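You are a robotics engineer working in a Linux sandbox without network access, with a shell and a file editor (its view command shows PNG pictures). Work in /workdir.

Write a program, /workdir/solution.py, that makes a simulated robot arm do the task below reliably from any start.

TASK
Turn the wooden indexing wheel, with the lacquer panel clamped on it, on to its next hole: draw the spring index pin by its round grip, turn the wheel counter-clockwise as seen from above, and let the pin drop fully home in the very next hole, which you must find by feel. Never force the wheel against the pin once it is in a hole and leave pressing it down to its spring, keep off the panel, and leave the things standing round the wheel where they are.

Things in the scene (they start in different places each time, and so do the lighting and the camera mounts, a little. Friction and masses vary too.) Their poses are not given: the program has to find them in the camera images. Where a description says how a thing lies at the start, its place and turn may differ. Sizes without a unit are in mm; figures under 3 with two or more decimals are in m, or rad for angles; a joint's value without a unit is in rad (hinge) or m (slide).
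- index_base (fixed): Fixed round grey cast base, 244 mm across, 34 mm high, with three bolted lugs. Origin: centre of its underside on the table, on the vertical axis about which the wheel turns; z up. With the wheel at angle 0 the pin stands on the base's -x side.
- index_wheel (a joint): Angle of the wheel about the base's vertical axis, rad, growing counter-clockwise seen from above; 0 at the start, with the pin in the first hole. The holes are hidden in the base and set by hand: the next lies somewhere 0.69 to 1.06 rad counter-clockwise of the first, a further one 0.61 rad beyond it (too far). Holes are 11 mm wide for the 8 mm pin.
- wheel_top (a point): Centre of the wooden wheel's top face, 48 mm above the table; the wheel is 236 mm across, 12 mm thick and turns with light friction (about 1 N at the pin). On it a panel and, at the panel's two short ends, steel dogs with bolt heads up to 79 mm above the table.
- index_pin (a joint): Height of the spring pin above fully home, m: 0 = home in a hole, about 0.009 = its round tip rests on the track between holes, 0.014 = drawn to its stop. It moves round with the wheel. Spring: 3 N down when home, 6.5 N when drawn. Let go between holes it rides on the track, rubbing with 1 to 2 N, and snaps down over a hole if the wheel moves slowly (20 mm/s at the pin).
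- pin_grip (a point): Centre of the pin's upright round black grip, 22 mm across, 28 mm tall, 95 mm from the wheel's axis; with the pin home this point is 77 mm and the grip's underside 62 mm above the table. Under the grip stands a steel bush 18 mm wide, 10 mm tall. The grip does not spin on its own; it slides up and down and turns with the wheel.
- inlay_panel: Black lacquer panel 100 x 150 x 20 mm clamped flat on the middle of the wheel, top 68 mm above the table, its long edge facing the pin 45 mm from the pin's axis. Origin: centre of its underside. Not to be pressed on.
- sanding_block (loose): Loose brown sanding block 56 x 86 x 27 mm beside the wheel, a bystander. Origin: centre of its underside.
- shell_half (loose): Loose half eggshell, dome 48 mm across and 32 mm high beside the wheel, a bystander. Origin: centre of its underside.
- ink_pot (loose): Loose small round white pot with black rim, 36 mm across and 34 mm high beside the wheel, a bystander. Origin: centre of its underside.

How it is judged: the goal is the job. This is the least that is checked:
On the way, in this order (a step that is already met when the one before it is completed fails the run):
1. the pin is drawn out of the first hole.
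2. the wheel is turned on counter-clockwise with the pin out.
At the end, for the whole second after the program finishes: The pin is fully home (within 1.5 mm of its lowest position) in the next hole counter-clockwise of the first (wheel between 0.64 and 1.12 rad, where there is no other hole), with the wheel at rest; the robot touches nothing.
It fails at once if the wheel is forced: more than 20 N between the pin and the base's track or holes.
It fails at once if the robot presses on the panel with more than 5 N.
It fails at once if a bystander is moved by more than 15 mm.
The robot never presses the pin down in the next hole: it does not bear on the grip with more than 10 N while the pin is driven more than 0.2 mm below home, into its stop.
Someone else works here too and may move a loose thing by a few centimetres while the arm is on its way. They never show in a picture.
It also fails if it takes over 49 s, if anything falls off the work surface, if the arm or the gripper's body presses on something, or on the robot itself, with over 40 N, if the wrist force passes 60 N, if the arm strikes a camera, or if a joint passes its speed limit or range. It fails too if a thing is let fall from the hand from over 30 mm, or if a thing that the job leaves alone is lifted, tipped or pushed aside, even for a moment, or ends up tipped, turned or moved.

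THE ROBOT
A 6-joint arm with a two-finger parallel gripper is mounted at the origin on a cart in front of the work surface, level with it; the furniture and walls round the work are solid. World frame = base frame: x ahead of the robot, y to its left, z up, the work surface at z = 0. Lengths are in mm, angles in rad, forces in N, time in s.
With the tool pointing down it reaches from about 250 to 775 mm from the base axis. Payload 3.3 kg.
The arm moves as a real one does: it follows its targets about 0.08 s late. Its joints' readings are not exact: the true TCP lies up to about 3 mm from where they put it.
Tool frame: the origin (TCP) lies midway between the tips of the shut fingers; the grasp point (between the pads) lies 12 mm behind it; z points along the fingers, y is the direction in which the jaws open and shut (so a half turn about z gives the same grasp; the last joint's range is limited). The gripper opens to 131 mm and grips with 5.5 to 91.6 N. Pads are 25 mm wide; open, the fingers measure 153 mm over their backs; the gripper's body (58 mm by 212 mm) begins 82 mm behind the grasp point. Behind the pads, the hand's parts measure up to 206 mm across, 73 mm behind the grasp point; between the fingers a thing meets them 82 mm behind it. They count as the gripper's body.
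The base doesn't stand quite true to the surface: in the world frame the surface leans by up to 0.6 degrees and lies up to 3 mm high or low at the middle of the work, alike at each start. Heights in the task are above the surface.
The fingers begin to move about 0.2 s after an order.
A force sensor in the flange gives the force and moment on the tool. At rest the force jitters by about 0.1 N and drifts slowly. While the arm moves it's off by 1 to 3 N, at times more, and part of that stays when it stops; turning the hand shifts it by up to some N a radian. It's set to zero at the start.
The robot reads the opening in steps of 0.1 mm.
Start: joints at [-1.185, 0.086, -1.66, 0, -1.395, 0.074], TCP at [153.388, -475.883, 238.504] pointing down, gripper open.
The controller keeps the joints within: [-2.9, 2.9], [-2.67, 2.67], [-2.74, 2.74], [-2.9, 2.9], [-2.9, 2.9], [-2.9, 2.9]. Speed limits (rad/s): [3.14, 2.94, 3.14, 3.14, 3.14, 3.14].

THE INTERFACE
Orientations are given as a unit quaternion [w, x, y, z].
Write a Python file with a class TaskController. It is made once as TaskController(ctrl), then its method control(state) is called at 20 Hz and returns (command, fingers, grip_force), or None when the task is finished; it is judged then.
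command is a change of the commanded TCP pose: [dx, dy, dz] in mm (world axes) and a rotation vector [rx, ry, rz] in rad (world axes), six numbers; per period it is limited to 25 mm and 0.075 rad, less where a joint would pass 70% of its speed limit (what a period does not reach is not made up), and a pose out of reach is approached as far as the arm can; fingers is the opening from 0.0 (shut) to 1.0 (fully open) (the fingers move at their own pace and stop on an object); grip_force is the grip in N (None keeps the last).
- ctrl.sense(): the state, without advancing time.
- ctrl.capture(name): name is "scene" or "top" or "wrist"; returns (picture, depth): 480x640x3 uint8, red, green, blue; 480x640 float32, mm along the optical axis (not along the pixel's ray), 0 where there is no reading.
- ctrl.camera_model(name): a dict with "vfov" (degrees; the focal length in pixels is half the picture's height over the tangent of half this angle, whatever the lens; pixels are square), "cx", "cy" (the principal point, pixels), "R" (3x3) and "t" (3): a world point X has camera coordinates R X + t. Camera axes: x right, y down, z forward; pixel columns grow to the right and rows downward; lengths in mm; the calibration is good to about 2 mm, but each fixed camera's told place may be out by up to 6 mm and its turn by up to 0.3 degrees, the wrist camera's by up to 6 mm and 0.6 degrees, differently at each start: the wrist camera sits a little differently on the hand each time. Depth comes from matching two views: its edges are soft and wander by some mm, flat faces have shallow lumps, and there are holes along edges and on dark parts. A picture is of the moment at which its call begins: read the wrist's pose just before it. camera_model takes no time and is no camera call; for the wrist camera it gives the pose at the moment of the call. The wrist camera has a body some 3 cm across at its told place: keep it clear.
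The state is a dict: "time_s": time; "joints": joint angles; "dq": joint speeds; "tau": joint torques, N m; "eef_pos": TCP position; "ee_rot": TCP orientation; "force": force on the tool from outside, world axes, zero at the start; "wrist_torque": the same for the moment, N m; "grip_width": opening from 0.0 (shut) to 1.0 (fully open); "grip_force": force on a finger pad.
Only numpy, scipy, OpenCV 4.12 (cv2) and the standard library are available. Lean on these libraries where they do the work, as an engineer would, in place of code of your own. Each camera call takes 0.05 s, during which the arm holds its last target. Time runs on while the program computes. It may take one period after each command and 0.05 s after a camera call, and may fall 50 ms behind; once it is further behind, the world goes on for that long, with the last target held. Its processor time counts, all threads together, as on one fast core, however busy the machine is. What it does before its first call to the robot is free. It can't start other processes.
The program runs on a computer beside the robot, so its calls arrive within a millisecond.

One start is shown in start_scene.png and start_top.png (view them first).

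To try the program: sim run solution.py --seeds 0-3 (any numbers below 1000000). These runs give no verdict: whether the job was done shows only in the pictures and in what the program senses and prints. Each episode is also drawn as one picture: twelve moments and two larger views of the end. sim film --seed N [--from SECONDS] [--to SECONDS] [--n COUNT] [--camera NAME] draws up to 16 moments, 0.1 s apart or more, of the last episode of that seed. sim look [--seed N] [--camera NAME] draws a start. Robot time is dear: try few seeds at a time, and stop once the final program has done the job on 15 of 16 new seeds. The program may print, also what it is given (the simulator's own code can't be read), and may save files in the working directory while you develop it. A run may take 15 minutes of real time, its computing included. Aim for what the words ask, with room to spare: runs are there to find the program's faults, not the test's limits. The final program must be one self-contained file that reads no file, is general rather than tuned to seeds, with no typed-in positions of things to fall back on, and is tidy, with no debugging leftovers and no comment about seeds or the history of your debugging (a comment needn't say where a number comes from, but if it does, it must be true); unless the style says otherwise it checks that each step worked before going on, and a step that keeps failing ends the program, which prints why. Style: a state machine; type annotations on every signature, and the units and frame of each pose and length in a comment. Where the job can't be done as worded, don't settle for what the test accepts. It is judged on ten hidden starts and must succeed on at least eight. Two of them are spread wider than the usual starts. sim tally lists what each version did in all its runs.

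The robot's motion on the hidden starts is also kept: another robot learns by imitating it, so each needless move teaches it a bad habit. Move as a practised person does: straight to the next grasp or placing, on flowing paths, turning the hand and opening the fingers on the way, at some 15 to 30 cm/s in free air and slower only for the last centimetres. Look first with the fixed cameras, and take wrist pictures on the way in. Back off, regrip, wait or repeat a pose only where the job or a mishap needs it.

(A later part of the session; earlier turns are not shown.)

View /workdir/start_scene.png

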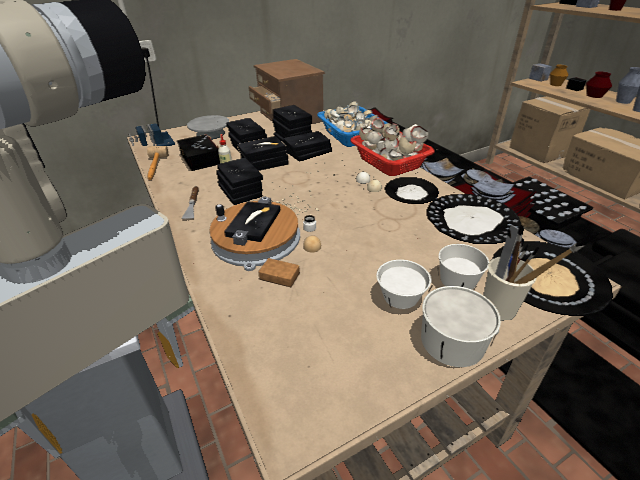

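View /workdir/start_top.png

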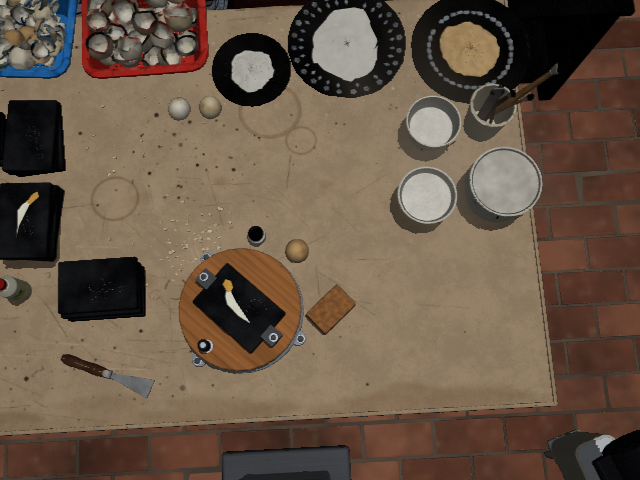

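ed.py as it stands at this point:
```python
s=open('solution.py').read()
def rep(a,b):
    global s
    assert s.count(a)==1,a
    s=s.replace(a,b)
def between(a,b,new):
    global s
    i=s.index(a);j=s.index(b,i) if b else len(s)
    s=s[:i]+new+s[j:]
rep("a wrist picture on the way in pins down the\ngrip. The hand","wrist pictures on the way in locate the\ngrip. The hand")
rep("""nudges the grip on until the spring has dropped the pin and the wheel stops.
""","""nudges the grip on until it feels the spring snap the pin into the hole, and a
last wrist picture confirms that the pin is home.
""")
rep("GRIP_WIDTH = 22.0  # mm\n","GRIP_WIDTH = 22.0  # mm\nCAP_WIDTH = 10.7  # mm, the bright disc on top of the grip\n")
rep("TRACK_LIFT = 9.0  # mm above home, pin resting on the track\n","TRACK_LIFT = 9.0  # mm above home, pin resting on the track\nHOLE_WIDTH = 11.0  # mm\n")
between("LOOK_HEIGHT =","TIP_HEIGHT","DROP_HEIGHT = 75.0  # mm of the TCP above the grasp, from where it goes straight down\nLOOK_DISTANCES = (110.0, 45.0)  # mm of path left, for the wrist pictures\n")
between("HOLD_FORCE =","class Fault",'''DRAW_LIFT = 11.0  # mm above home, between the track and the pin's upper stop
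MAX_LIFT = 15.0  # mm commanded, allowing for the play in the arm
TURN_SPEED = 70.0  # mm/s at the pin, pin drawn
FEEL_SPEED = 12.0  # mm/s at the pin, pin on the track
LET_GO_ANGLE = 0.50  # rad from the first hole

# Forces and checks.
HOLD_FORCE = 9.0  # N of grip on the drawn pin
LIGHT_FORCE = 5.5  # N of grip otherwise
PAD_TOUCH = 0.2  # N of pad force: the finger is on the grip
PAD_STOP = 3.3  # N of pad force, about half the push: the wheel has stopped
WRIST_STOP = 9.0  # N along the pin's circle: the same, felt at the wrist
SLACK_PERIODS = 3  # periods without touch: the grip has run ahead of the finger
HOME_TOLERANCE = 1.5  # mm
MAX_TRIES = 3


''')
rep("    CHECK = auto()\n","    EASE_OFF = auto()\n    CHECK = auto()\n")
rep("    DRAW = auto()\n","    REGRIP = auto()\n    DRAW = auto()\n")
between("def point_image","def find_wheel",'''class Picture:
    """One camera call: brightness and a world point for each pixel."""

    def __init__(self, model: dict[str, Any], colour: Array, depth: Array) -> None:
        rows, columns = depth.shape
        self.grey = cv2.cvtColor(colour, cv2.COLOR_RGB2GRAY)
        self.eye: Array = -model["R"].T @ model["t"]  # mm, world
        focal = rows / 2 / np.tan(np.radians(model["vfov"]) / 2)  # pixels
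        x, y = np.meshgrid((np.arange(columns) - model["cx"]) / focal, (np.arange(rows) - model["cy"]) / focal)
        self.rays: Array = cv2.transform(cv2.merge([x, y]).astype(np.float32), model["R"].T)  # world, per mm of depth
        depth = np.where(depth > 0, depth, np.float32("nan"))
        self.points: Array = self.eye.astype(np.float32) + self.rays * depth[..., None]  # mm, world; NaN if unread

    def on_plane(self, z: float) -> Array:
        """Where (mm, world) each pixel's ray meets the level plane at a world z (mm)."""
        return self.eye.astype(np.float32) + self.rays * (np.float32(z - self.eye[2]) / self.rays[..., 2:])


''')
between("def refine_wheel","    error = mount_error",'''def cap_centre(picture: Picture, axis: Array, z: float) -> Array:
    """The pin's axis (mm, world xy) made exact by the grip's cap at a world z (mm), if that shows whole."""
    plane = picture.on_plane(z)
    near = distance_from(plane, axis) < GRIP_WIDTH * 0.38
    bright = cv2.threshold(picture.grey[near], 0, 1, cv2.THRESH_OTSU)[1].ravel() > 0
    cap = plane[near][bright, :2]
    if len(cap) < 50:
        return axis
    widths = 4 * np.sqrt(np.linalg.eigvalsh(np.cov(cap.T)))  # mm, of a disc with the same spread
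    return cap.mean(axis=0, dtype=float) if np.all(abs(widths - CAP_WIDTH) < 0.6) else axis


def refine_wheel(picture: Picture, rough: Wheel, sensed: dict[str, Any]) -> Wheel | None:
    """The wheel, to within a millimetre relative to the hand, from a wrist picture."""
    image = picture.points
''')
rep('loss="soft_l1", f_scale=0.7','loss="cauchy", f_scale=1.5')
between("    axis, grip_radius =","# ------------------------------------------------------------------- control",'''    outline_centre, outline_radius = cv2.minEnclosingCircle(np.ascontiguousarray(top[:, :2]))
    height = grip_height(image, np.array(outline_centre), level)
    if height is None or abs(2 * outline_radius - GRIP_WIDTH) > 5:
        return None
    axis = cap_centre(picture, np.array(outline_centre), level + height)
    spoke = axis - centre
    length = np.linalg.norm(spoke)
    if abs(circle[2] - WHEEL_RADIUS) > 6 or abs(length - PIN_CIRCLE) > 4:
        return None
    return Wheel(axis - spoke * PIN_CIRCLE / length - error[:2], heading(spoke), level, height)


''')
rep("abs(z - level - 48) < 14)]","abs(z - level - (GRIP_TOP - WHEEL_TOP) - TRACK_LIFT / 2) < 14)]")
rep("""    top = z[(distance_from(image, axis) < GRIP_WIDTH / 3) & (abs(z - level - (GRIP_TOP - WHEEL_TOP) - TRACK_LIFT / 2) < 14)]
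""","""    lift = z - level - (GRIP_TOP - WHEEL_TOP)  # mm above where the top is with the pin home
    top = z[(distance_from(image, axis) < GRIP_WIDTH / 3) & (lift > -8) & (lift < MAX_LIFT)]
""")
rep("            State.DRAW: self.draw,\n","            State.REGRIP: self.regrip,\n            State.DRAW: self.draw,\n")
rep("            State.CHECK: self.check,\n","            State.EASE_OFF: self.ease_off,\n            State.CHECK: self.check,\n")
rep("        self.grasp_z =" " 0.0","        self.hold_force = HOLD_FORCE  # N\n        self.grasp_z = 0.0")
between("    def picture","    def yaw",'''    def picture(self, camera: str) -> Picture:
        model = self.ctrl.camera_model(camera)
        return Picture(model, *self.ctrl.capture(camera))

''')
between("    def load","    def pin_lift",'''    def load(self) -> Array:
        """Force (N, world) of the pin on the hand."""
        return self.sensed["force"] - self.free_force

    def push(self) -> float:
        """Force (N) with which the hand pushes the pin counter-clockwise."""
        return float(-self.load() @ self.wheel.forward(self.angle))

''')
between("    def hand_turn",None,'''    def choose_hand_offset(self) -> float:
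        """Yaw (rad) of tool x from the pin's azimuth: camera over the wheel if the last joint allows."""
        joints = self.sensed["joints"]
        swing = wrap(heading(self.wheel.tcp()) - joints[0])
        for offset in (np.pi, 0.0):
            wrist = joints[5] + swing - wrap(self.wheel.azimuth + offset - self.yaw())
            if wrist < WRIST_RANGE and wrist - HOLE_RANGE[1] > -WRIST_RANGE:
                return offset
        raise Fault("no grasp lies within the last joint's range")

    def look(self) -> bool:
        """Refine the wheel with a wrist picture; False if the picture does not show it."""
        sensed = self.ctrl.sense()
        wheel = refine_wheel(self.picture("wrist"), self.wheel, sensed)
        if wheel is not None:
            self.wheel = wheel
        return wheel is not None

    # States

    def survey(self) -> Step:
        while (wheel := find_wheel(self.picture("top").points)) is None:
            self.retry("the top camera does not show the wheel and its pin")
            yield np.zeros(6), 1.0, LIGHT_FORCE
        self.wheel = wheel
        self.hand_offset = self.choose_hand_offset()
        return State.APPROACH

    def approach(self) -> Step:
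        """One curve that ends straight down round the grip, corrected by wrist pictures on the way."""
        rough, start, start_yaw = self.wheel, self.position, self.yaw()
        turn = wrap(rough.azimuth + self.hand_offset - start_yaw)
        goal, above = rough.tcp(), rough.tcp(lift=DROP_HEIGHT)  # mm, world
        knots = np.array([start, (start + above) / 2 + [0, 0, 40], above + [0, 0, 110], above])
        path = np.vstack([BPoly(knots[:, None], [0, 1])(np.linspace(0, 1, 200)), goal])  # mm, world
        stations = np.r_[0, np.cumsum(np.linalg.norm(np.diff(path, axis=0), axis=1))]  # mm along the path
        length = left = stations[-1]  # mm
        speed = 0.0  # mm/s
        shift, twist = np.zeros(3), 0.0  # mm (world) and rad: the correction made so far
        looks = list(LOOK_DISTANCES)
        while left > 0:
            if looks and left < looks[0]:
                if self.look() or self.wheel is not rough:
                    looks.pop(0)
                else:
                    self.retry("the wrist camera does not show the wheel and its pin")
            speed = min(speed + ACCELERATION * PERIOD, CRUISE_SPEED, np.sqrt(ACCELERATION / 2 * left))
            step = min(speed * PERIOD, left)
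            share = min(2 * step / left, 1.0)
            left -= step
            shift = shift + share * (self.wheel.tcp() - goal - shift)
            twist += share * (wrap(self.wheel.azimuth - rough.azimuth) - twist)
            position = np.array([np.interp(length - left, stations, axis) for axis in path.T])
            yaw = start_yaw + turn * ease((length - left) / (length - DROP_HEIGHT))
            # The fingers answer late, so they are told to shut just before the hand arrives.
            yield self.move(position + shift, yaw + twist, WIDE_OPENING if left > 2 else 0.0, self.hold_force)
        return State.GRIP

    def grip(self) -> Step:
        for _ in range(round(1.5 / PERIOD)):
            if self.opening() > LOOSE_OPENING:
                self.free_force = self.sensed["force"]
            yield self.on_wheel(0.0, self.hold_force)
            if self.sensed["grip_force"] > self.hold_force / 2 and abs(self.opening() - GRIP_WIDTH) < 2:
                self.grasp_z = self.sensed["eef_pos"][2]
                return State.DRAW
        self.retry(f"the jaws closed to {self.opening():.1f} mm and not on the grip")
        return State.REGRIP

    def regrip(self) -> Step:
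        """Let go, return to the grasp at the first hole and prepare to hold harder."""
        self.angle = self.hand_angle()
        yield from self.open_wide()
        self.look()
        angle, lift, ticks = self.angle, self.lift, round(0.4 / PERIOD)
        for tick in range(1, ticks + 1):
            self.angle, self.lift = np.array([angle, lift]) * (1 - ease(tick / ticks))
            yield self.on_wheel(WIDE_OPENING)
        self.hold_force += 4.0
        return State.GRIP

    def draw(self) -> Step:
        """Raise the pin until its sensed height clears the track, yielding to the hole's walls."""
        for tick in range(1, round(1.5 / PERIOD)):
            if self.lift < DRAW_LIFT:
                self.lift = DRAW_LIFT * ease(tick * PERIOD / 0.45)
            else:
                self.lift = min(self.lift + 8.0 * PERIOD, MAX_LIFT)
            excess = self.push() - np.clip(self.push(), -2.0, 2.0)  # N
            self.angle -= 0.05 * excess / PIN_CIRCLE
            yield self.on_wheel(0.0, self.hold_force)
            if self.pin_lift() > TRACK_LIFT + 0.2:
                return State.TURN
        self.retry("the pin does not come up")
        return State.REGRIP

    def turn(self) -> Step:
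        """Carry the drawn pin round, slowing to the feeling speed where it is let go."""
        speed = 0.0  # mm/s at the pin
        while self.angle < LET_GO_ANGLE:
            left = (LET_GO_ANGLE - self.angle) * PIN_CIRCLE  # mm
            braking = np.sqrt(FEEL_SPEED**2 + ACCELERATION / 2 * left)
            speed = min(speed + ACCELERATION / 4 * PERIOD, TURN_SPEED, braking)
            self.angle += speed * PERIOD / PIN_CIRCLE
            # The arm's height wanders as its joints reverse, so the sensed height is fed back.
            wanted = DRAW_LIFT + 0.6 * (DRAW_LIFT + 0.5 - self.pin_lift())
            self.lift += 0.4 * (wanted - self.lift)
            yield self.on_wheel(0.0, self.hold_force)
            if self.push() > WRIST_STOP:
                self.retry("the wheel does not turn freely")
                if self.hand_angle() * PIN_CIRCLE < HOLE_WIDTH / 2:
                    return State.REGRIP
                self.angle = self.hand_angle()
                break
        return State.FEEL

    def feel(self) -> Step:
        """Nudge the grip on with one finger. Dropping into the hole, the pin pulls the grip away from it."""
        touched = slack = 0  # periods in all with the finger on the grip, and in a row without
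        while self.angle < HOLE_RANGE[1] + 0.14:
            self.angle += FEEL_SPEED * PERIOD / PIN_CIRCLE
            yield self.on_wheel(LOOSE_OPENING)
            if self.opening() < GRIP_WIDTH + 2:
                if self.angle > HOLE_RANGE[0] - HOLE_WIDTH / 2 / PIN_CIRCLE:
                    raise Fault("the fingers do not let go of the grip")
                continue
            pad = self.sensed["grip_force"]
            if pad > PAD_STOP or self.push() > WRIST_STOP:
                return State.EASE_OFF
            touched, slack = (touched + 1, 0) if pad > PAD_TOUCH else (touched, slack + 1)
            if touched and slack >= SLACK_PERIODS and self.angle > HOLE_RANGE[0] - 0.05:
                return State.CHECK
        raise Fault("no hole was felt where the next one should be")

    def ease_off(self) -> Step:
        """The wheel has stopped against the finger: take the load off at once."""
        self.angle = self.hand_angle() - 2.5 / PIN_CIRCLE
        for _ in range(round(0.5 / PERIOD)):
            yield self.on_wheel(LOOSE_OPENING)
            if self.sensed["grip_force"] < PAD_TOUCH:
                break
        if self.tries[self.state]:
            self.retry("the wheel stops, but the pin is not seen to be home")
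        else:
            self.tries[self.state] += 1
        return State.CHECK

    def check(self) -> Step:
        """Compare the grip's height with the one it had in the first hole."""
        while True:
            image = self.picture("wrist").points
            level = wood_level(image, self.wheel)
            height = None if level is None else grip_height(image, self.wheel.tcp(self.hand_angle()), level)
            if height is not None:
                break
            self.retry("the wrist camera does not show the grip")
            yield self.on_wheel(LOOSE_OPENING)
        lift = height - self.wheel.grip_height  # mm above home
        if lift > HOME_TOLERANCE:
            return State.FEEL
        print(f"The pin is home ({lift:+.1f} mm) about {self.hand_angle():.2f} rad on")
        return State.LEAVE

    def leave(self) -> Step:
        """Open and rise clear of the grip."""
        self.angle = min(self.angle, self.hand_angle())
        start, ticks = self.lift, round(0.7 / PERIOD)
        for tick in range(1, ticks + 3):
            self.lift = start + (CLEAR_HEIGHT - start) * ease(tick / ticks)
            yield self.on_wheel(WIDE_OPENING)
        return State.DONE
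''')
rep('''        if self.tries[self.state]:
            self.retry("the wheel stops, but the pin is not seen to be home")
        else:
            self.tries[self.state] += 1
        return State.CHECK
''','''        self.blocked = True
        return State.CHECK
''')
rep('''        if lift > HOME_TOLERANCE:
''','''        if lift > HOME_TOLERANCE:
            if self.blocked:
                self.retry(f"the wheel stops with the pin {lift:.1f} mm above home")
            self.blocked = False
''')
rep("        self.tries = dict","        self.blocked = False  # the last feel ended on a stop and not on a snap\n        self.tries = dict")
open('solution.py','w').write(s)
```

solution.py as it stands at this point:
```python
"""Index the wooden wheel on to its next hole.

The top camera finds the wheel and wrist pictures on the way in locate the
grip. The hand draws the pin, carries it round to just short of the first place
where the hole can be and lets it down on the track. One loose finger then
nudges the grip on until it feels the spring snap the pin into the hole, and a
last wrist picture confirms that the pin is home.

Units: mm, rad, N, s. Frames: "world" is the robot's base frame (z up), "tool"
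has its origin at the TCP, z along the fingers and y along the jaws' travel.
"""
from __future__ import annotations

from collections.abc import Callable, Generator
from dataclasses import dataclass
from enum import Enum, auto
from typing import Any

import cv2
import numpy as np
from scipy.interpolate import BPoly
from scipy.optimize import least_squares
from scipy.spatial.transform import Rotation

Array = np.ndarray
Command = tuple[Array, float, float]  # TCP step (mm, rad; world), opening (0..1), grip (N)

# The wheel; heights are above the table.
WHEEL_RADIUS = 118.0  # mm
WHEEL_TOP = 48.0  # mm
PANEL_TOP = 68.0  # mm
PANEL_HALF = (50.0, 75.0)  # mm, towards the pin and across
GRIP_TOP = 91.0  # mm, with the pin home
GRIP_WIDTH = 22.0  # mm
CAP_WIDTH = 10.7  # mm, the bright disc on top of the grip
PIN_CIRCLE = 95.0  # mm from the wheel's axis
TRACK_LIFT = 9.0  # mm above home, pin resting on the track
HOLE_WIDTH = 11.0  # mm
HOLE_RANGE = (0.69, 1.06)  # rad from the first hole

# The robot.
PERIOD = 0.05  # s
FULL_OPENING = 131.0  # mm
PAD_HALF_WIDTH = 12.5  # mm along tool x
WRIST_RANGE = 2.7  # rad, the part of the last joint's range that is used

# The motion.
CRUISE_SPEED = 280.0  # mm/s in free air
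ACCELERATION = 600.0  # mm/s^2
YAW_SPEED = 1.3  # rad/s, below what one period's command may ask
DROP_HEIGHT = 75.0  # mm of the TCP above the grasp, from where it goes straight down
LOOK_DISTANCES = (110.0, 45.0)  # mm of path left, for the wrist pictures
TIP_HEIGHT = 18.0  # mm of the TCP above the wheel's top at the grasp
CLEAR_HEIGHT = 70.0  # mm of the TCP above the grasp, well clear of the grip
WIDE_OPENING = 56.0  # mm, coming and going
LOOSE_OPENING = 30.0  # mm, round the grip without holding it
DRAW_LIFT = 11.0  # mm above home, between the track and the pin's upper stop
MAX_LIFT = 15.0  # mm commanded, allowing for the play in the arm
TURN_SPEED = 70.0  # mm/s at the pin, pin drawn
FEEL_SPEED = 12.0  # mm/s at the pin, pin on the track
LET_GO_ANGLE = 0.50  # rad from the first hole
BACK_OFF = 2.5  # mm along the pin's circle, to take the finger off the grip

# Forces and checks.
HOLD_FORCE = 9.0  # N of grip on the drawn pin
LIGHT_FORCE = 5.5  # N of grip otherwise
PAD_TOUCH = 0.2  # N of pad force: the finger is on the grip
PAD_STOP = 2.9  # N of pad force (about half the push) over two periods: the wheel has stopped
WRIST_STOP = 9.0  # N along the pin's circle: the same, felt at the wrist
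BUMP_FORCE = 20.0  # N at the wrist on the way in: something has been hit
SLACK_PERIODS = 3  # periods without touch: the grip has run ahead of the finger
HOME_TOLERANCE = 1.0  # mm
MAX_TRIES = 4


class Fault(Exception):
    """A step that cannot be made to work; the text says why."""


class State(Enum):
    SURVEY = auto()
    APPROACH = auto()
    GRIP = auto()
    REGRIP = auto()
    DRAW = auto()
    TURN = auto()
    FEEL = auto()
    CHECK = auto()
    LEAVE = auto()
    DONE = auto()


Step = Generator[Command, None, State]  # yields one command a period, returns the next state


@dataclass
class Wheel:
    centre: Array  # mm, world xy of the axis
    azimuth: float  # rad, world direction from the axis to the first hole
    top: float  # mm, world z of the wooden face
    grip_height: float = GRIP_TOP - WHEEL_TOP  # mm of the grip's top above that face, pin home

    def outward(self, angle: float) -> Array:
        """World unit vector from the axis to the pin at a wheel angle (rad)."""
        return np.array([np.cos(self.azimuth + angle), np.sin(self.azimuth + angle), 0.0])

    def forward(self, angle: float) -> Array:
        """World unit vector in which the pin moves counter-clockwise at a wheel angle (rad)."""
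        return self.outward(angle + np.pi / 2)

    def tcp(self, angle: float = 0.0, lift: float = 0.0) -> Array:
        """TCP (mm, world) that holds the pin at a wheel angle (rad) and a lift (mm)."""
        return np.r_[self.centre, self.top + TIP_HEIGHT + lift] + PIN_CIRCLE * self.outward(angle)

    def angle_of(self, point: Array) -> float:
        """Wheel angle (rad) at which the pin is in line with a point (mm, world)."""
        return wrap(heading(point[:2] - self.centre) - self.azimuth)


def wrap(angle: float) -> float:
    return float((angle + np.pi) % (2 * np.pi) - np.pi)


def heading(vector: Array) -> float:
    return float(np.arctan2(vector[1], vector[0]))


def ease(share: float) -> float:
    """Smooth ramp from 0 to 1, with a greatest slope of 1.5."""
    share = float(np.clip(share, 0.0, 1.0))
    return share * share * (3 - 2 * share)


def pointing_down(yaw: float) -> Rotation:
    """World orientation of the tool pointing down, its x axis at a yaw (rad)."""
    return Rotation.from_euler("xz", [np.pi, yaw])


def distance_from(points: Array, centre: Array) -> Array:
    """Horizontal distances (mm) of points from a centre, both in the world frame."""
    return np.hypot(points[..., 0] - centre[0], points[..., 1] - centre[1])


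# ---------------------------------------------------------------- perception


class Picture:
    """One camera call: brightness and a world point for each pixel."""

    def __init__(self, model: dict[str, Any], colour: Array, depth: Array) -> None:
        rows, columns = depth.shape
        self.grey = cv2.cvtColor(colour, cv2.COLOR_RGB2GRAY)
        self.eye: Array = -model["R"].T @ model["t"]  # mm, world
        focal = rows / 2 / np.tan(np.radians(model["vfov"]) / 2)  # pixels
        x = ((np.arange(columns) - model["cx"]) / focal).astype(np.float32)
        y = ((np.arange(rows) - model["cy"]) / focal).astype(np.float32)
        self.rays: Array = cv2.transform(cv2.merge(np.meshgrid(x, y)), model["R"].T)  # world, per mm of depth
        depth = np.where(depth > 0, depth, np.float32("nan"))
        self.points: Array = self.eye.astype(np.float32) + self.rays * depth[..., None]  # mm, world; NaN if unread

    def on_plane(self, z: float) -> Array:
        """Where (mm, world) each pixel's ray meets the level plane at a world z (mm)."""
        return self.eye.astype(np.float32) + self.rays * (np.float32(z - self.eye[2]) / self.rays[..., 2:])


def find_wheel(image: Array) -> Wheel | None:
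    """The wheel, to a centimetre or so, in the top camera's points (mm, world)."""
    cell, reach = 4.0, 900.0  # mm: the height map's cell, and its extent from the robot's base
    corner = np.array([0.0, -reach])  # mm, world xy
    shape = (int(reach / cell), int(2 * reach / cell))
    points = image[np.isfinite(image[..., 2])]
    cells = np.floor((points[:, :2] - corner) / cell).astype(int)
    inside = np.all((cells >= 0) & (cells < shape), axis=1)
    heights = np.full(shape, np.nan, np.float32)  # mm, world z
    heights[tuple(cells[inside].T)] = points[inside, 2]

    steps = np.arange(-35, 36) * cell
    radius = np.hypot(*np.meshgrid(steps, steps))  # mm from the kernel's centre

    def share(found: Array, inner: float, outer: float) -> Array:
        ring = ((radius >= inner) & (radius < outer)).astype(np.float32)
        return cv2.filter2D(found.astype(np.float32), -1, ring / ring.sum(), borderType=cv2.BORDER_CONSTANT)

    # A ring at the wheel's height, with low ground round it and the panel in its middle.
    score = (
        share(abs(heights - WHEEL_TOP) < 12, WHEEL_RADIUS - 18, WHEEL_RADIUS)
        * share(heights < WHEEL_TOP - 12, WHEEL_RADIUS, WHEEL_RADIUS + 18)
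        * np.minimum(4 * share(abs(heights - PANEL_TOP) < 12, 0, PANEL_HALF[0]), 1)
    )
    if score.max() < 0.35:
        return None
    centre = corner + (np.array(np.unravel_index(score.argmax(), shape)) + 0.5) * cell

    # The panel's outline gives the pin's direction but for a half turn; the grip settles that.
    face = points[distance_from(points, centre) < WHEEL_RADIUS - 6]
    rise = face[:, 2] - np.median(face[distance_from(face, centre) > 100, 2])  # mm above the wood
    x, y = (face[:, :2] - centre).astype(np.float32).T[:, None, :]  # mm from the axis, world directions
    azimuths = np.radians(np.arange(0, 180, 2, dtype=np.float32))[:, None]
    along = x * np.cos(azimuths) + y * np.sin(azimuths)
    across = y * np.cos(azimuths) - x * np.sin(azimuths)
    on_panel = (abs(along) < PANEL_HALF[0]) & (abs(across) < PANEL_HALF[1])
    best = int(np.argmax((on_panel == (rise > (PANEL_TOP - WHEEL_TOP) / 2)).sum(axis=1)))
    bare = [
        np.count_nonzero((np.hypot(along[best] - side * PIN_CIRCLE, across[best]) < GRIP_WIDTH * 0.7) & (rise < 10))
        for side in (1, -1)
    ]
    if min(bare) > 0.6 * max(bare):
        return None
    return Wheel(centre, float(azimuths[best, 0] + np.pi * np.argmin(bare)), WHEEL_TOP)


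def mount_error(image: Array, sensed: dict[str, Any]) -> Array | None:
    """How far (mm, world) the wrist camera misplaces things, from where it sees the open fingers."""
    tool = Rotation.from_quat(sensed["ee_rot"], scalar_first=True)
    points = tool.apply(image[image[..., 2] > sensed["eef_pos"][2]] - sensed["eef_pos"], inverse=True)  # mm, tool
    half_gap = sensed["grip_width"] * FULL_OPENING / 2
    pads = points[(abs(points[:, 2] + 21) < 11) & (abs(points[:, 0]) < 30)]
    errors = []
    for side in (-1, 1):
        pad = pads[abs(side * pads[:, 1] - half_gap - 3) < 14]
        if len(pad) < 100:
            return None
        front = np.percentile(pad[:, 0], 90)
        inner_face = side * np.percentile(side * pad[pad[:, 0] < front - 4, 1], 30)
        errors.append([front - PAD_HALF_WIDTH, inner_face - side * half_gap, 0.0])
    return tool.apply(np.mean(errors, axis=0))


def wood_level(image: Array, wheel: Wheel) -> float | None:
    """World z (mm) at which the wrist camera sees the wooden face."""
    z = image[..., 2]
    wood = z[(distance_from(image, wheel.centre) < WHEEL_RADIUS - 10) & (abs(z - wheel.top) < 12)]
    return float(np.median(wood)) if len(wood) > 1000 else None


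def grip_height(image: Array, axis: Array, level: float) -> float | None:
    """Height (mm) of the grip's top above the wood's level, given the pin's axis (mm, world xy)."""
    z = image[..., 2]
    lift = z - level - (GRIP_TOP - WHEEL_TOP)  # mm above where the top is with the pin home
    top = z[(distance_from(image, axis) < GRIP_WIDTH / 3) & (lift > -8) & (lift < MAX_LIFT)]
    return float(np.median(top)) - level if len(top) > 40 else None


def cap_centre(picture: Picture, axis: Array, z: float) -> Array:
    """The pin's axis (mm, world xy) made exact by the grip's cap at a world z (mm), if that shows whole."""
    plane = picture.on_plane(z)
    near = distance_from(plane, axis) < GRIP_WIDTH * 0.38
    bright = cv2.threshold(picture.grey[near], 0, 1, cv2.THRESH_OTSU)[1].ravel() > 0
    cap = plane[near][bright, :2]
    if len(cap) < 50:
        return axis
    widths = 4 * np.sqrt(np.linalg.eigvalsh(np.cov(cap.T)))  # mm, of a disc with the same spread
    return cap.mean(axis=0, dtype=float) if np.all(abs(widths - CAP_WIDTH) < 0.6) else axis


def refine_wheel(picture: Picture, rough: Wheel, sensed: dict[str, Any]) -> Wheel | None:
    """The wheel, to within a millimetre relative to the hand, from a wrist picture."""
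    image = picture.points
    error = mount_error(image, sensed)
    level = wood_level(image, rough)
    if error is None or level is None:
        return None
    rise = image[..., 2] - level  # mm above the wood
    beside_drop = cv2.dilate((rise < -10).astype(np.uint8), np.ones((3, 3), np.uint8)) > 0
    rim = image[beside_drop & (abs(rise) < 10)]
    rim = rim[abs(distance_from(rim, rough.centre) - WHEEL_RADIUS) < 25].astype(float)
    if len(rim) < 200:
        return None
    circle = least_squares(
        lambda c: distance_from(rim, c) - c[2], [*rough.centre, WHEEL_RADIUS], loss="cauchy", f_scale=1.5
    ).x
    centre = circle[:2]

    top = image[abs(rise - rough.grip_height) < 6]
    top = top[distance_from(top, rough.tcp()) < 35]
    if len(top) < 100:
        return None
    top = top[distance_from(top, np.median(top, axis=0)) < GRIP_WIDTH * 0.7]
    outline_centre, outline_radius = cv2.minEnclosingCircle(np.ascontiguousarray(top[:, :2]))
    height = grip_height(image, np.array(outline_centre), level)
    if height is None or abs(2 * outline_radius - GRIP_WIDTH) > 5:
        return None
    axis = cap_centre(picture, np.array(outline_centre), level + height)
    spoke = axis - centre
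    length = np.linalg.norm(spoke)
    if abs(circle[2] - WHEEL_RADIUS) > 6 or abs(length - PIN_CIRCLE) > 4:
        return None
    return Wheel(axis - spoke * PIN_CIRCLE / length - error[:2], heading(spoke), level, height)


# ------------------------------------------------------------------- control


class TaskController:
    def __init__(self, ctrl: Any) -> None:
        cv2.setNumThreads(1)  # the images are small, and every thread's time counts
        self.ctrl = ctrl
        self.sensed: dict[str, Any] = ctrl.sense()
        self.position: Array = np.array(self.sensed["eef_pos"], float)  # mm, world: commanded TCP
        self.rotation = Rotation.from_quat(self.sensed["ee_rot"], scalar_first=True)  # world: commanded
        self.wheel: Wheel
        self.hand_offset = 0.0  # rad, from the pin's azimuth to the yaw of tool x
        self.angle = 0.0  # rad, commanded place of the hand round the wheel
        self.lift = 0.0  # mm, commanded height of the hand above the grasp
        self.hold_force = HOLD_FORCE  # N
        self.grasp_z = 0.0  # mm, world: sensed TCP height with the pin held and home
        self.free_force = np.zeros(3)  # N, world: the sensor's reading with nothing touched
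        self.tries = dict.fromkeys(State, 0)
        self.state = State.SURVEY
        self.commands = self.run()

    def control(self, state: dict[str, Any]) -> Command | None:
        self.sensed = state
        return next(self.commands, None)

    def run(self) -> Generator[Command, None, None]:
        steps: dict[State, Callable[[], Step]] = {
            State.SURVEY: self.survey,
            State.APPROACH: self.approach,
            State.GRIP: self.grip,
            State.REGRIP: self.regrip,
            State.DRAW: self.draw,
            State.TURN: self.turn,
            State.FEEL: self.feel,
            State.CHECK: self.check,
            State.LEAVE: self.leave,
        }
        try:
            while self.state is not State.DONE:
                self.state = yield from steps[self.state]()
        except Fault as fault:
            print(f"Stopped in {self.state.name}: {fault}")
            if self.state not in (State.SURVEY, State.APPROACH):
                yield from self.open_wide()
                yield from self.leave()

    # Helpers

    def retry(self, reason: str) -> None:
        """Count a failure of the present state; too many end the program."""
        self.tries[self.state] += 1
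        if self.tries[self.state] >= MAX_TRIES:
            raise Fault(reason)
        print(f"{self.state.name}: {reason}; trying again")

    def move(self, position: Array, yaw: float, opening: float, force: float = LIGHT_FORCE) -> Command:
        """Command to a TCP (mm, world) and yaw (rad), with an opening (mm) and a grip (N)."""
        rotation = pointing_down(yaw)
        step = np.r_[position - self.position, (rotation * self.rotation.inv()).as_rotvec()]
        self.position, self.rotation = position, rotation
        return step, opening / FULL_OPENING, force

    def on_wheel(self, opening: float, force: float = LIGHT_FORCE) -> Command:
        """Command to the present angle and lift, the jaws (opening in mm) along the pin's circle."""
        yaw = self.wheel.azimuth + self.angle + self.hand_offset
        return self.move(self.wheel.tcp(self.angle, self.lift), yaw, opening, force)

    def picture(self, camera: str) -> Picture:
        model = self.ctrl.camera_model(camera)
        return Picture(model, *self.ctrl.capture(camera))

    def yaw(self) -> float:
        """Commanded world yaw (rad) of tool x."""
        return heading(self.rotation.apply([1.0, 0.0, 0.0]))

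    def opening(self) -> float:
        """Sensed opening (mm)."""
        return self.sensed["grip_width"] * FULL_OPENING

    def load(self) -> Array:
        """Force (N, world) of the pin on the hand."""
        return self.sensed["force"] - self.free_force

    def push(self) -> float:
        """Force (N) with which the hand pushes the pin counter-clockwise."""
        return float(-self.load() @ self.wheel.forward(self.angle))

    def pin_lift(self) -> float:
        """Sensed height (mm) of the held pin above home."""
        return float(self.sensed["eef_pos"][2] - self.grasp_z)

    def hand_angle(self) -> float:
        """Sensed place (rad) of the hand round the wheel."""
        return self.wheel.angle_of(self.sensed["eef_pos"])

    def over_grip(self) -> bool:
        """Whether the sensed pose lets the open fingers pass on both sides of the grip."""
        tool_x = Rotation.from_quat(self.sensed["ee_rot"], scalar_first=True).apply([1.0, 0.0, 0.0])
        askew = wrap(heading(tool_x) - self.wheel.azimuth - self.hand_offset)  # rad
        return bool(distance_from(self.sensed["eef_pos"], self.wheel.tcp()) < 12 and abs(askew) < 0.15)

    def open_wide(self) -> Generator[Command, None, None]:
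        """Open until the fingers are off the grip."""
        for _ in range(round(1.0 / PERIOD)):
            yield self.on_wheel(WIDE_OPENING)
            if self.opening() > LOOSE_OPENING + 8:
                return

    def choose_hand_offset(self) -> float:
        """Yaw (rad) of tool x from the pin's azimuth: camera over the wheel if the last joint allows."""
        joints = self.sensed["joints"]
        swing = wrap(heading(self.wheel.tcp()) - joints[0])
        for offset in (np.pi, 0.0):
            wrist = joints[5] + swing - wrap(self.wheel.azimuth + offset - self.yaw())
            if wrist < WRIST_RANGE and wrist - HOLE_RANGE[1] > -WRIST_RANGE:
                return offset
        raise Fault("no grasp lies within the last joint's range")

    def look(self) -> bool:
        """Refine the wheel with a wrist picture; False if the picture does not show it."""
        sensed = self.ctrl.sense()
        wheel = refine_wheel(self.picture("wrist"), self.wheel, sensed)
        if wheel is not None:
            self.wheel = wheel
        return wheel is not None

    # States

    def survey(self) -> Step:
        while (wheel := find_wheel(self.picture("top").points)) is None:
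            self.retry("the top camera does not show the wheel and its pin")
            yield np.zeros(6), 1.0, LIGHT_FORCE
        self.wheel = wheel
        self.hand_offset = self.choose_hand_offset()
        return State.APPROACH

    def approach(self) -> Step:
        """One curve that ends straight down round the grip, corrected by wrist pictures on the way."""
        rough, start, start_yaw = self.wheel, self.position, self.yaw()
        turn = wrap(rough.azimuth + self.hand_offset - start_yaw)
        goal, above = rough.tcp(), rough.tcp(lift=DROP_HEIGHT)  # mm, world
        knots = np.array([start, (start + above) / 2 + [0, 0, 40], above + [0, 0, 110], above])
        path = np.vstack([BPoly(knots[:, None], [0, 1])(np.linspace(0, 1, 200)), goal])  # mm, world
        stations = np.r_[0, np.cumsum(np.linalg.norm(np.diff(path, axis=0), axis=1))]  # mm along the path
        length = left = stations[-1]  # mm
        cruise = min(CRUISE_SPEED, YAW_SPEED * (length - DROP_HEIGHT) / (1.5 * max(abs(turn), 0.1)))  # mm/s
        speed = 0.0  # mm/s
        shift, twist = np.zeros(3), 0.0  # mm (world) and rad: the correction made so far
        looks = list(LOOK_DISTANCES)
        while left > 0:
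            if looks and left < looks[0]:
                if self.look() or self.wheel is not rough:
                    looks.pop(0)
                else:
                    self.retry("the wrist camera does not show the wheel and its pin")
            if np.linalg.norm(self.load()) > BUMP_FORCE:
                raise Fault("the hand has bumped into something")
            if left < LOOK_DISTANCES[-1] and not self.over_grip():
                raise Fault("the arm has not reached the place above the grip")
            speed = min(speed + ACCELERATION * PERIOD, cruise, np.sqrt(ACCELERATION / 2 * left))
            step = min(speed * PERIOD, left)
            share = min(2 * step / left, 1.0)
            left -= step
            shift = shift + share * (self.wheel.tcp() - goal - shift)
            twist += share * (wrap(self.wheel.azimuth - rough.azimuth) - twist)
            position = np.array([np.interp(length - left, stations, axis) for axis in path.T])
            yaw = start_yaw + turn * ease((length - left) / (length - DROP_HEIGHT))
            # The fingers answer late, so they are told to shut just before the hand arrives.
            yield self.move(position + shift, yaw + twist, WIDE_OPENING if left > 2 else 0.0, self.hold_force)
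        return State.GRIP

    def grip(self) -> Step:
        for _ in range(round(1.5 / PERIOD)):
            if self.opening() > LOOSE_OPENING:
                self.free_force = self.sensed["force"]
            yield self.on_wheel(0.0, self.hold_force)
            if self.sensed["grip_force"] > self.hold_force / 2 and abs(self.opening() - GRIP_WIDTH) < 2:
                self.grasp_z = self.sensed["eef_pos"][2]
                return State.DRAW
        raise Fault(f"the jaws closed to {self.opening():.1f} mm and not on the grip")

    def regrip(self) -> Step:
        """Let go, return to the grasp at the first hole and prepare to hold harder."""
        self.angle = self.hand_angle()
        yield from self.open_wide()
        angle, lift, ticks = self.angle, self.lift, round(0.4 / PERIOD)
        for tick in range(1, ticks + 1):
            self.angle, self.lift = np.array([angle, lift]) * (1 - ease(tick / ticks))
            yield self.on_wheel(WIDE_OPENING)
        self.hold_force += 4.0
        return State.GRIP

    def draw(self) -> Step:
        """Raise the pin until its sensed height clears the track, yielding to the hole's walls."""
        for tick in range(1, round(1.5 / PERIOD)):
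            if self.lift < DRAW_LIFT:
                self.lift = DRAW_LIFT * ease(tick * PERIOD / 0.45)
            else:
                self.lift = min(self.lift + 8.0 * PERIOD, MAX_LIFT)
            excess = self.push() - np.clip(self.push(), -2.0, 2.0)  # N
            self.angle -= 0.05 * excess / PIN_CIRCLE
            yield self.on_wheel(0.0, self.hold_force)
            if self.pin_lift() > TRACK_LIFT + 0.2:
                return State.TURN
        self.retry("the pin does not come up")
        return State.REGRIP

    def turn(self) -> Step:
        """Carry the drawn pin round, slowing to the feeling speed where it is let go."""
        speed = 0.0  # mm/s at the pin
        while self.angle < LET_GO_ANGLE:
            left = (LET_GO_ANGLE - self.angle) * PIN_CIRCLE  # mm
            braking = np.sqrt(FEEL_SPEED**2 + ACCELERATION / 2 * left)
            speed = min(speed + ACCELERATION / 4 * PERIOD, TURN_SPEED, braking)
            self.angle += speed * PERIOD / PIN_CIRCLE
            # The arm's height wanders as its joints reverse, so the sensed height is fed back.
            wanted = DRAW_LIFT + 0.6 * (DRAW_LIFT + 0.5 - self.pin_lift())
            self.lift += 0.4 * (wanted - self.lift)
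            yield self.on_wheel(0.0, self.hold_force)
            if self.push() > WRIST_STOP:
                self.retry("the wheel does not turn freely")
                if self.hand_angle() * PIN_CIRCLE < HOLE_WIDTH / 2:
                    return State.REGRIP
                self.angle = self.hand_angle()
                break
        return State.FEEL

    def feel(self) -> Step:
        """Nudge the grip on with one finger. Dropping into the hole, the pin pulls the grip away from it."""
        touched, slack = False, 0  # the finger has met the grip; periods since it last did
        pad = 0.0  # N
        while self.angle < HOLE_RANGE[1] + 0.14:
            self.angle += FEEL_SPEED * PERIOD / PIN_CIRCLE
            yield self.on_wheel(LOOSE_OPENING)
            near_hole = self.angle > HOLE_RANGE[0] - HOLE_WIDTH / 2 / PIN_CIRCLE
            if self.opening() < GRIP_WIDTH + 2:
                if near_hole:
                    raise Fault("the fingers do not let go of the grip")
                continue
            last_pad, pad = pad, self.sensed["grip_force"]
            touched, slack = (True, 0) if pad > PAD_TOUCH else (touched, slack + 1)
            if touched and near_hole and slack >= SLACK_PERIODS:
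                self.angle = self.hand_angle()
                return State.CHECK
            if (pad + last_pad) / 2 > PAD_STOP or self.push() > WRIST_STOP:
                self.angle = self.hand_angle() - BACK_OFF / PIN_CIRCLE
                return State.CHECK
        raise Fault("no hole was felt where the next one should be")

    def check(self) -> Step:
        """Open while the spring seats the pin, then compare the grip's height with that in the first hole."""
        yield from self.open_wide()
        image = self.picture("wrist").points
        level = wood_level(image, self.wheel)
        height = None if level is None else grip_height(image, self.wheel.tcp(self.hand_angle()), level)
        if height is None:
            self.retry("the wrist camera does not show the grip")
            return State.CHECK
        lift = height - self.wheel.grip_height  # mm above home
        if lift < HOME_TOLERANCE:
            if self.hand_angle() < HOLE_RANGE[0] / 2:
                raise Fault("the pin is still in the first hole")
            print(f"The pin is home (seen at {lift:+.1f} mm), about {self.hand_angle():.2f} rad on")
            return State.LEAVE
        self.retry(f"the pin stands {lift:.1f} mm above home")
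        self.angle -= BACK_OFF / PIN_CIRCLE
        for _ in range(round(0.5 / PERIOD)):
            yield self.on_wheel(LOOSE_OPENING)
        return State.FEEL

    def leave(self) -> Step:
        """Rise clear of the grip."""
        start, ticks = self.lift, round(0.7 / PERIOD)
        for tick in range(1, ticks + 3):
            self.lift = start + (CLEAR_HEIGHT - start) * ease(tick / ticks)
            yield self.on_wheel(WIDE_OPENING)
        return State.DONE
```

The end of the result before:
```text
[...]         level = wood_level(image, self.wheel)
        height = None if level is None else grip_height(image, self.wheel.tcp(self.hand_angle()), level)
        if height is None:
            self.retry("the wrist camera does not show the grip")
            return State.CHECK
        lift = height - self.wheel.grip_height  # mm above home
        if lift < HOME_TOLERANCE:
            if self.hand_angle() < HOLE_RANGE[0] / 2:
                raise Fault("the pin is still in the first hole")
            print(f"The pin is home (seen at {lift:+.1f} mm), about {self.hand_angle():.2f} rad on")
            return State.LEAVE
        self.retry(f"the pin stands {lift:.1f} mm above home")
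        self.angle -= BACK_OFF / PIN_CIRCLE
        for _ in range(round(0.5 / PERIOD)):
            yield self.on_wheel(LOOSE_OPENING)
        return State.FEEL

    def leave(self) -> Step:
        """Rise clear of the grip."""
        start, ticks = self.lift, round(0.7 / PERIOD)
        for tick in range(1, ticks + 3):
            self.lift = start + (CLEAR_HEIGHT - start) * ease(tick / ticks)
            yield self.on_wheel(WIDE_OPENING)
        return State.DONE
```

```bash
cd /workdir; cat > ed5.py <<'E'
exec(open('ed.py').read().split('rep("a wrist')[0])
rep("SLACK_PERIODS =","TOUCH_PERIODS = 5  # periods with touch: the finger is pushing the wheel\nSLACK_PERIODS =")
rep("touched, slack = False, 0  # the finger has met the grip; periods since it last did","touches = slack = 0  # periods with the finger on the grip; periods since the last of them")
rep("""            touched, slack = (True, 0) if pad > PAD_TOUCH else (touched, slack + 1)
            if touched and near_hole and slack >= SLACK_PERIODS:
""","""            touches, slack = (touches + 1, 0) if pad > PAD_TOUCH else (touches, slack + 1)
            if touches == 0 and slack == 2:
                self.free_force = self.sensed["force"]  # turning the hand has shifted the sensor's zero
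            if near_hole and touches >= TOUCH_PERIODS and slack >= SLACK_PERIODS:
""")
rep("""    circle = least_squares(
        lambda c: distance_from(rim, c) - c[2], [*rough.centre, WHEEL_RADIUS], loss="cauchy", f_scale=1.5
    ).x
    centre = circle[:2]
""","""
    def misfit(circle: Array) -> Array:
        \"\"\"Distances (mm) of the rim's points from a circle: world x, y and radius in mm.\"\"\"
        return distance_from(rim, circle) - circle[2]

    circle = least_squares(misfit, [*rough.centre, WHEEL_RADIUS], loss="cauchy", f_scale=1.5).x
    centre = circle[:2]  # mm, world xy
""")
rep("made exact by","refined by")
rep("    spoke = axis - centre\n    length = np.linalg.norm(spoke)\n","    spoke = axis - centre  # mm, world xy\n    length = np.linalg.norm(spoke)  # mm\n")
rep("    centre = corner + (np.array(np.unravel_index(score.argmax(), shape)) + 0.5) * cell\n","    centre = corner + (np.array(np.unravel_index(score.argmax(), shape)) + 0.5) * cell  # mm, world xy\n")
rep("DRAW_LIFT + 0.5 - self.pin_lift())\n","DRAW_LIFT + 0.5 - self.pin_lift())  # mm above the grasp\n")
rep("        rough, start, start_yaw = self.wheel, self.position, self.yaw()\n","        rough = self.wheel\n        start, start_yaw = self.position, self.yaw()  # mm and rad, world\n")
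open('solution.py','w').write(s)
E
python3 ed5.py; sim run solution.py --seeds 100-107 | grep -v 'printed'
```

```text
seed 100: ran (12.97 s, 0.17 s of it while the program computed)
  peaks (forces smoothed over 0.04 s; joint_speed as a share of its limit): {'wrist_N': 10.21, 'joint_speed': 0.26}
    The pin is home (seen at -0.5 mm), about 1.06 rad on
seed 101: ran (10.97 s, 0.23 s of it while the program computed)
  peaks (forces smoothed over 0.04 s; joint_speed as a share of its limit): {'wrist_N': 9.0, 'joint_speed': 0.28}
    The pin is home (seen at -0.5 mm), about 0.82 rad on
seed 102: ran (12.09 s, 0.24 s of it while the program computed)
  peaks (forces smoothed over 0.04 s; joint_speed as a share of its limit): {'wrist_N': 8.01, 'joint_speed': 0.28}
    The pin is home (seen at -0.3 mm), about 0.95 rad on
seed 103: ran (12.72 s, 0.17 s of it while the program computed)
  peaks (forces smoothed over 0.04 s; joint_speed as a share of its limit): {'wrist_N': 10.21, 'joint_speed': 0.27}
    The pin is home (seen at -0.2 mm), about 1.03 rad on
seed 104: ran (11.35 s, 0.05 s of it while the program computed)
  peaks (forces smoothed over 0.04 s; joint_speed as a share of its limit): {'wrist_N': 8.06, 'joint_speed': 0.25}
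    The pin is home (seen at -0.4 mm), about 0.84 rad on
seed 105: ran (10.97 s, 0.12 s of it while the program computed)
  peaks (forces smoothed over 0.04 s; joint_speed as a share of its limit): {'wrist_N': 11.81, 'joint_speed': 0.28}
    The pin is home (seen at -0.2 mm), about 0.84 rad on
seed 106: ran (11.3 s)
  peaks (forces smoothed over 0.04 s; joint_speed as a share of its limit): {'wrist_N': 9.54, 'joint_speed': 0.27}
    The pin is home (seen at -0.2 mm), about 0.87 rad on
seed 107: ran (11.56 s, 0.11 s of it while the program computed)
  peaks (forces smoothed over 0.04 s; joint_speed as a share of its limit): {'wrist_N': 9.03, 'joint_speed': 0.27}
    The pin is home (seen at -0.1 mm), about 0.88 rad on
seed 100 drawn, picture: /workdir/pics/film_42_100.png
seed 101 drawn, picture: /workdir/pics/film_42_101.png
seed 102 drawn, picture: /workdir/pics/film_42_102.png
seed 103 drawn, picture: /workdir/pics/film_42_103.png
seed 104 drawn, picture: /workdir/pics/film_42_104.png
seed 105 drawn, picture: /workdir/pics/film_42_105.png
seed 106 drawn, picture: /workdir/pics/film_42_106.png
seed 107 drawn, picture: /workdir/pics/film_42_107.png
8 run
```

```bash
cd /workdir; sim run solution.py --seeds 108-115 | grep -v 'printed\|drawn'; python3 - <<'E'
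import cv2,glob,numpy as np
ims=[cv2.imread(sorted(glob.glob(f'pics/film_*_{s}.png'))[-1])[675:] for s in range(100,116)]
ims=[cv2.resize(i,None,fx=.42,fy=.42,interpolation=cv2.INTER_AREA) for i in ims]
cv2.imwrite('a.png',np.vstack([np.hstack(ims[i:i+4]) for i in range(0,16,4)]))
E
sim tally | tail -15
```

View /workdir/a.png

View /workdir/pics/film_42_105.png

```text
seed 108: ran (10.99 s, 0.14 s of it while the program computed)
  peaks (forces smoothed over 0.04 s; joint_speed as a share of its limit): {'wrist_N': 9.9, 'joint_speed': 0.26}
    The pin is home (seen at -0.6 mm), about 0.80 rad on
seed 109: ran (11.89 s, 0.19 s of it while the program computed)
  peaks (forces smoothed over 0.04 s; joint_speed as a share of its limit): {'wrist_N': 11.09, 'joint_speed': 0.26}
    The pin is home (seen at -0.1 mm), about 0.93 rad on
seed 110: ran (10.69 s, 0.14 s of it while the program computed)
  peaks (forces smoothed over 0.04 s; joint_speed as a share of its limit): {'wrist_N': 9.86, 'joint_speed': 0.28}
    The pin is home (seen at -0.5 mm), about 0.79 rad on
seed 111: ran (10.58 s, 0.13 s of it while the program computed)
  peaks (forces smoothed over 0.04 s; joint_speed as a share of its limit): {'wrist_N': 9.08, 'joint_speed': 0.28}
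    The pin is home (seen at -0.2 mm), about 0.77 rad on
seed 112: ran (10.19 s, 0.19 s of it while the program computed)
  peaks (forces smoothed over 0.04 s; joint_speed as a share of its limit): {'wrist_N': 7.67, 'joint_speed': 0.25}
    The pin is home (seen at +0.0 mm), about 0.74 rad on
seed 113: ran (11.08 s, 0.28 s of it while the program computed)
  peaks (forces smoothed over 0.04 s; joint_speed as a share of its limit): {'wrist_N': 9.53, 'joint_speed': 0.27}
    The pin is home (seen at -0.3 mm), about 0.88 rad on
seed 114: ran (11.8 s, 0.25 s of it while the program computed)
  peaks (forces smoothed over 0.04 s; joint_speed as a share of its limit): {'wrist_N': 10.85, 'joint_speed': 0.27}
    The pin is home (seen at -0.2 mm), about 0.91 rad on
seed 115: ran (10.94 s, 0.24 s of it while the program computed)
  peaks (forces smoothed over 0.04 s; joint_speed as a share of its limit): {'wrist_N': 10.76, 'joint_speed': 0.27}
    The pin is home (seen at -0.3 mm), about 0.78 rad on
8 run
version 1, probe.py: 6 runs, on seeds 0-5; peak wrist force 0 N, highest fall 0 mm, largest shift of a thing to be left alone 0 mm
version 2, probe2.py: 4 runs, on seeds 0-3; peak wrist force 1 N, highest fall 0 mm, largest shift of a thing to be left alone 0 mm
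version 3, probe3.py: 2 runs, on seeds 1-2; peak wrist force 26 N, highest fall 0 mm, largest shift of a thing to be left alone 0 mm
version 4, dev.py: 2 runs, on seeds 1-2; peak wrist force 10 N, highest fall 0 mm, largest shift of a thing to be left alone 0 mm
version 5, dev.py: 6 runs, on seeds 0-5; peak wrist force 10 N, highest fall 0 mm, largest shift of a thing to be left alone 0 mm
version 6, dev.py: 8 runs, on seeds 6-13; peak wrist force 12 N, highest fall 0 mm, largest shift of a thing to be left alone 0 mm
version 7, devA.py: 1 runs, on seeds 8; peak wrist force 12 N, highest fall 0 mm, largest shift of a thing to be left alone 0 mm
version 8, devB.py: 1 runs, on seeds 9; peak wrist force 68 N, highest fall 0 mm, largest shift of a thing to be left alone 0 mm
version 9, devC.py: 1 runs, on seeds 5; peak wrist force 11 N, highest fall 0 mm, largest shift of a thing to be left alone 0 mm
version 10, devB2.py: 3 runs, on seeds 0-1,9; peak wrist force 11 N, highest fall 0 mm, largest shift of a thing to be left alone 0 mm
version 11, solution.py as it stands: 16 runs, on seeds 100-115; peak wrist force 12 N, highest fall 0 mm, largest shift of a thing to be left alone 0 mm
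```

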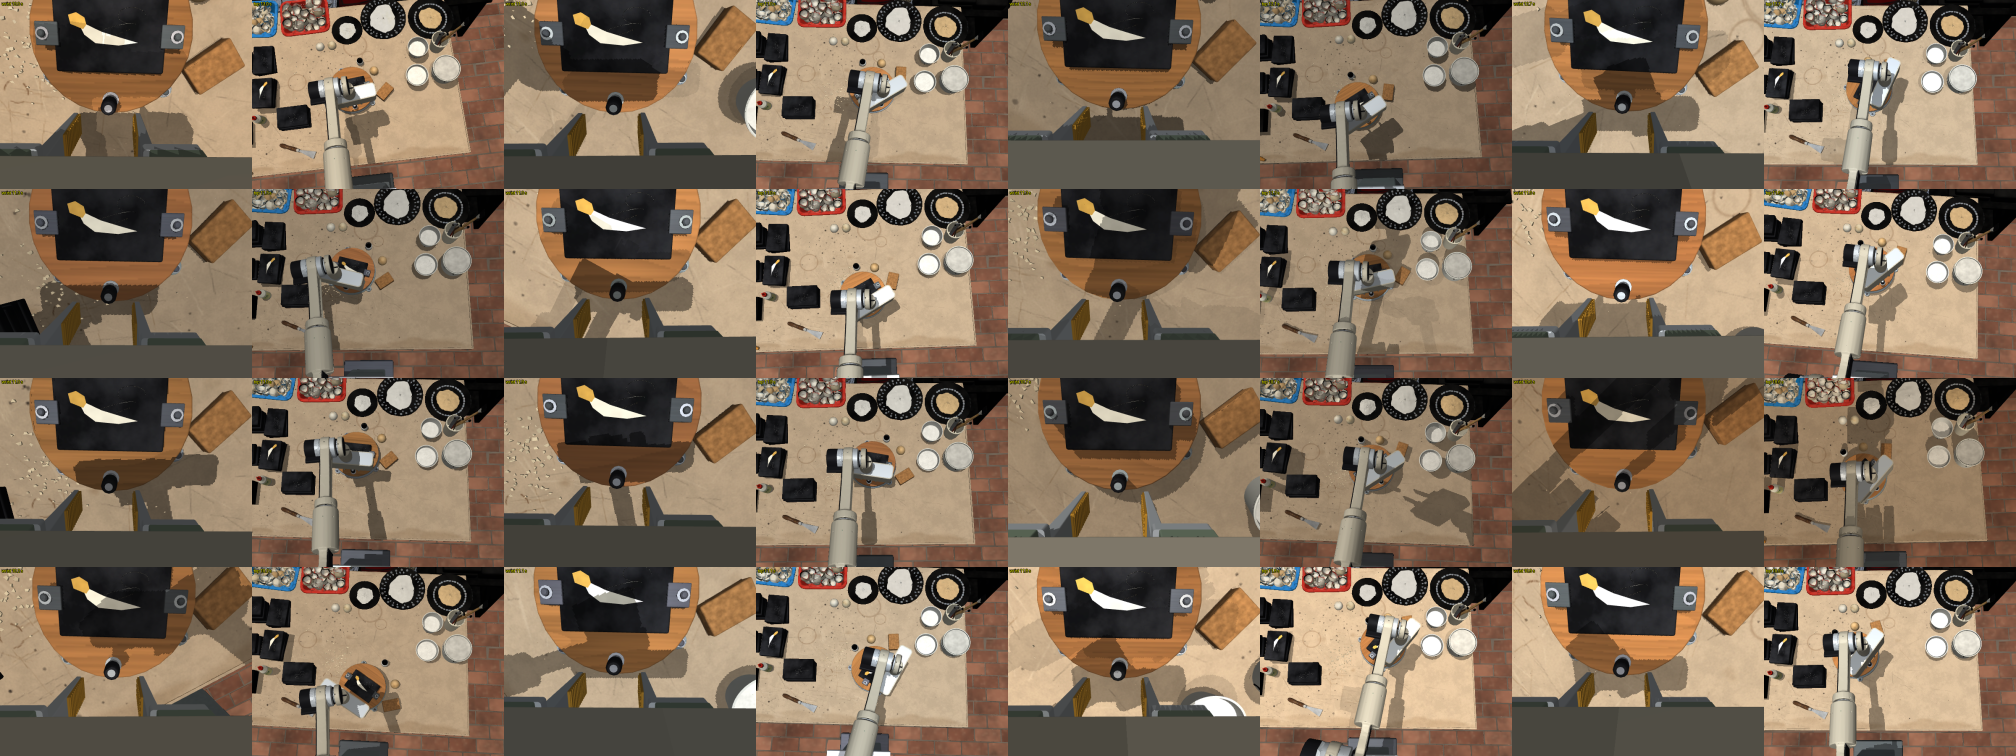

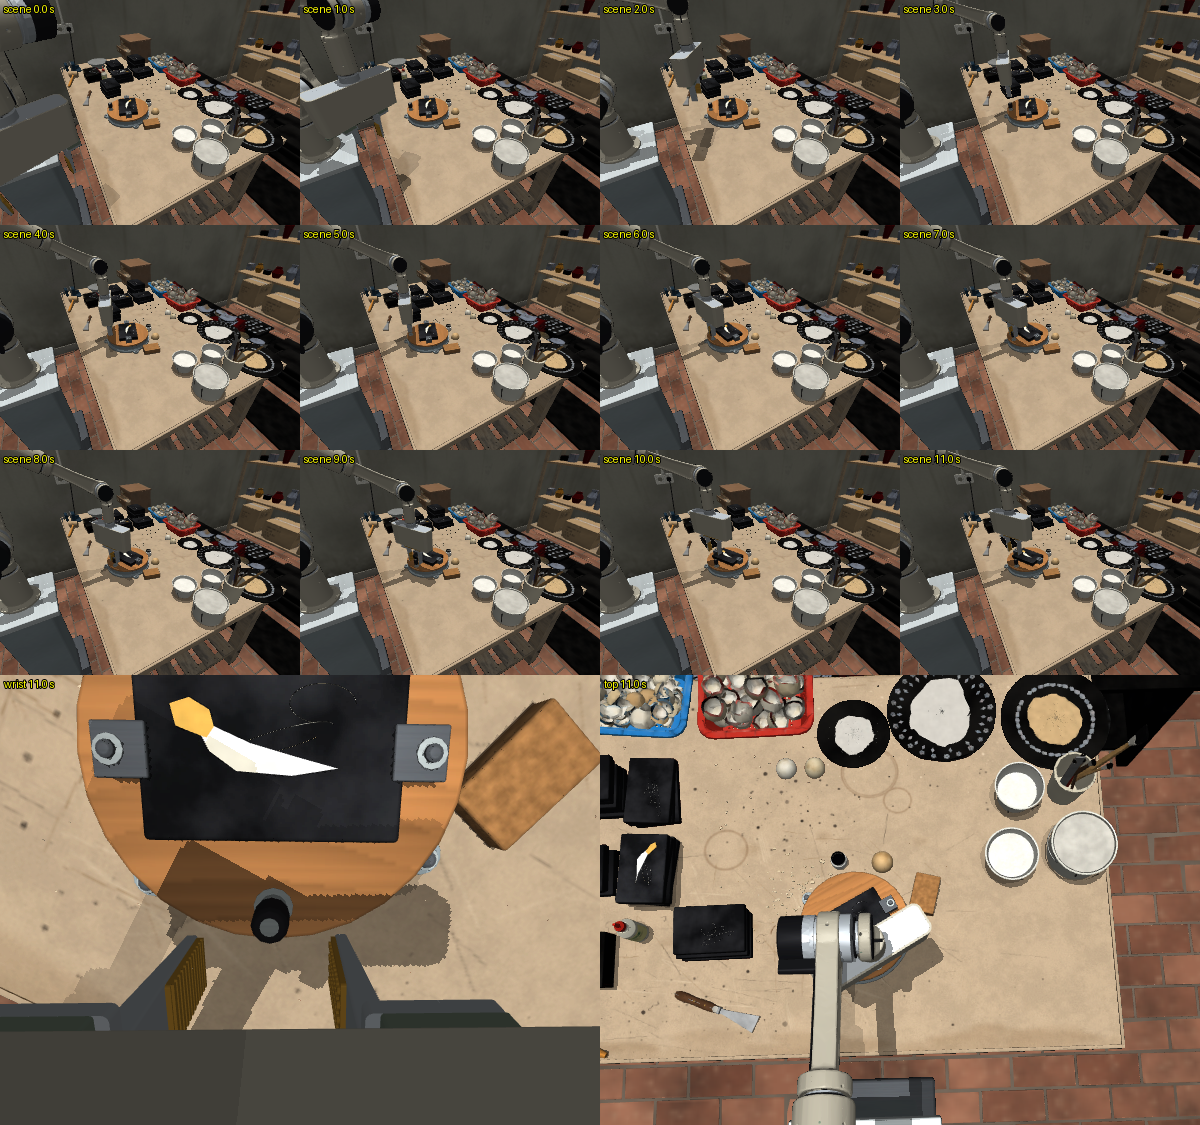

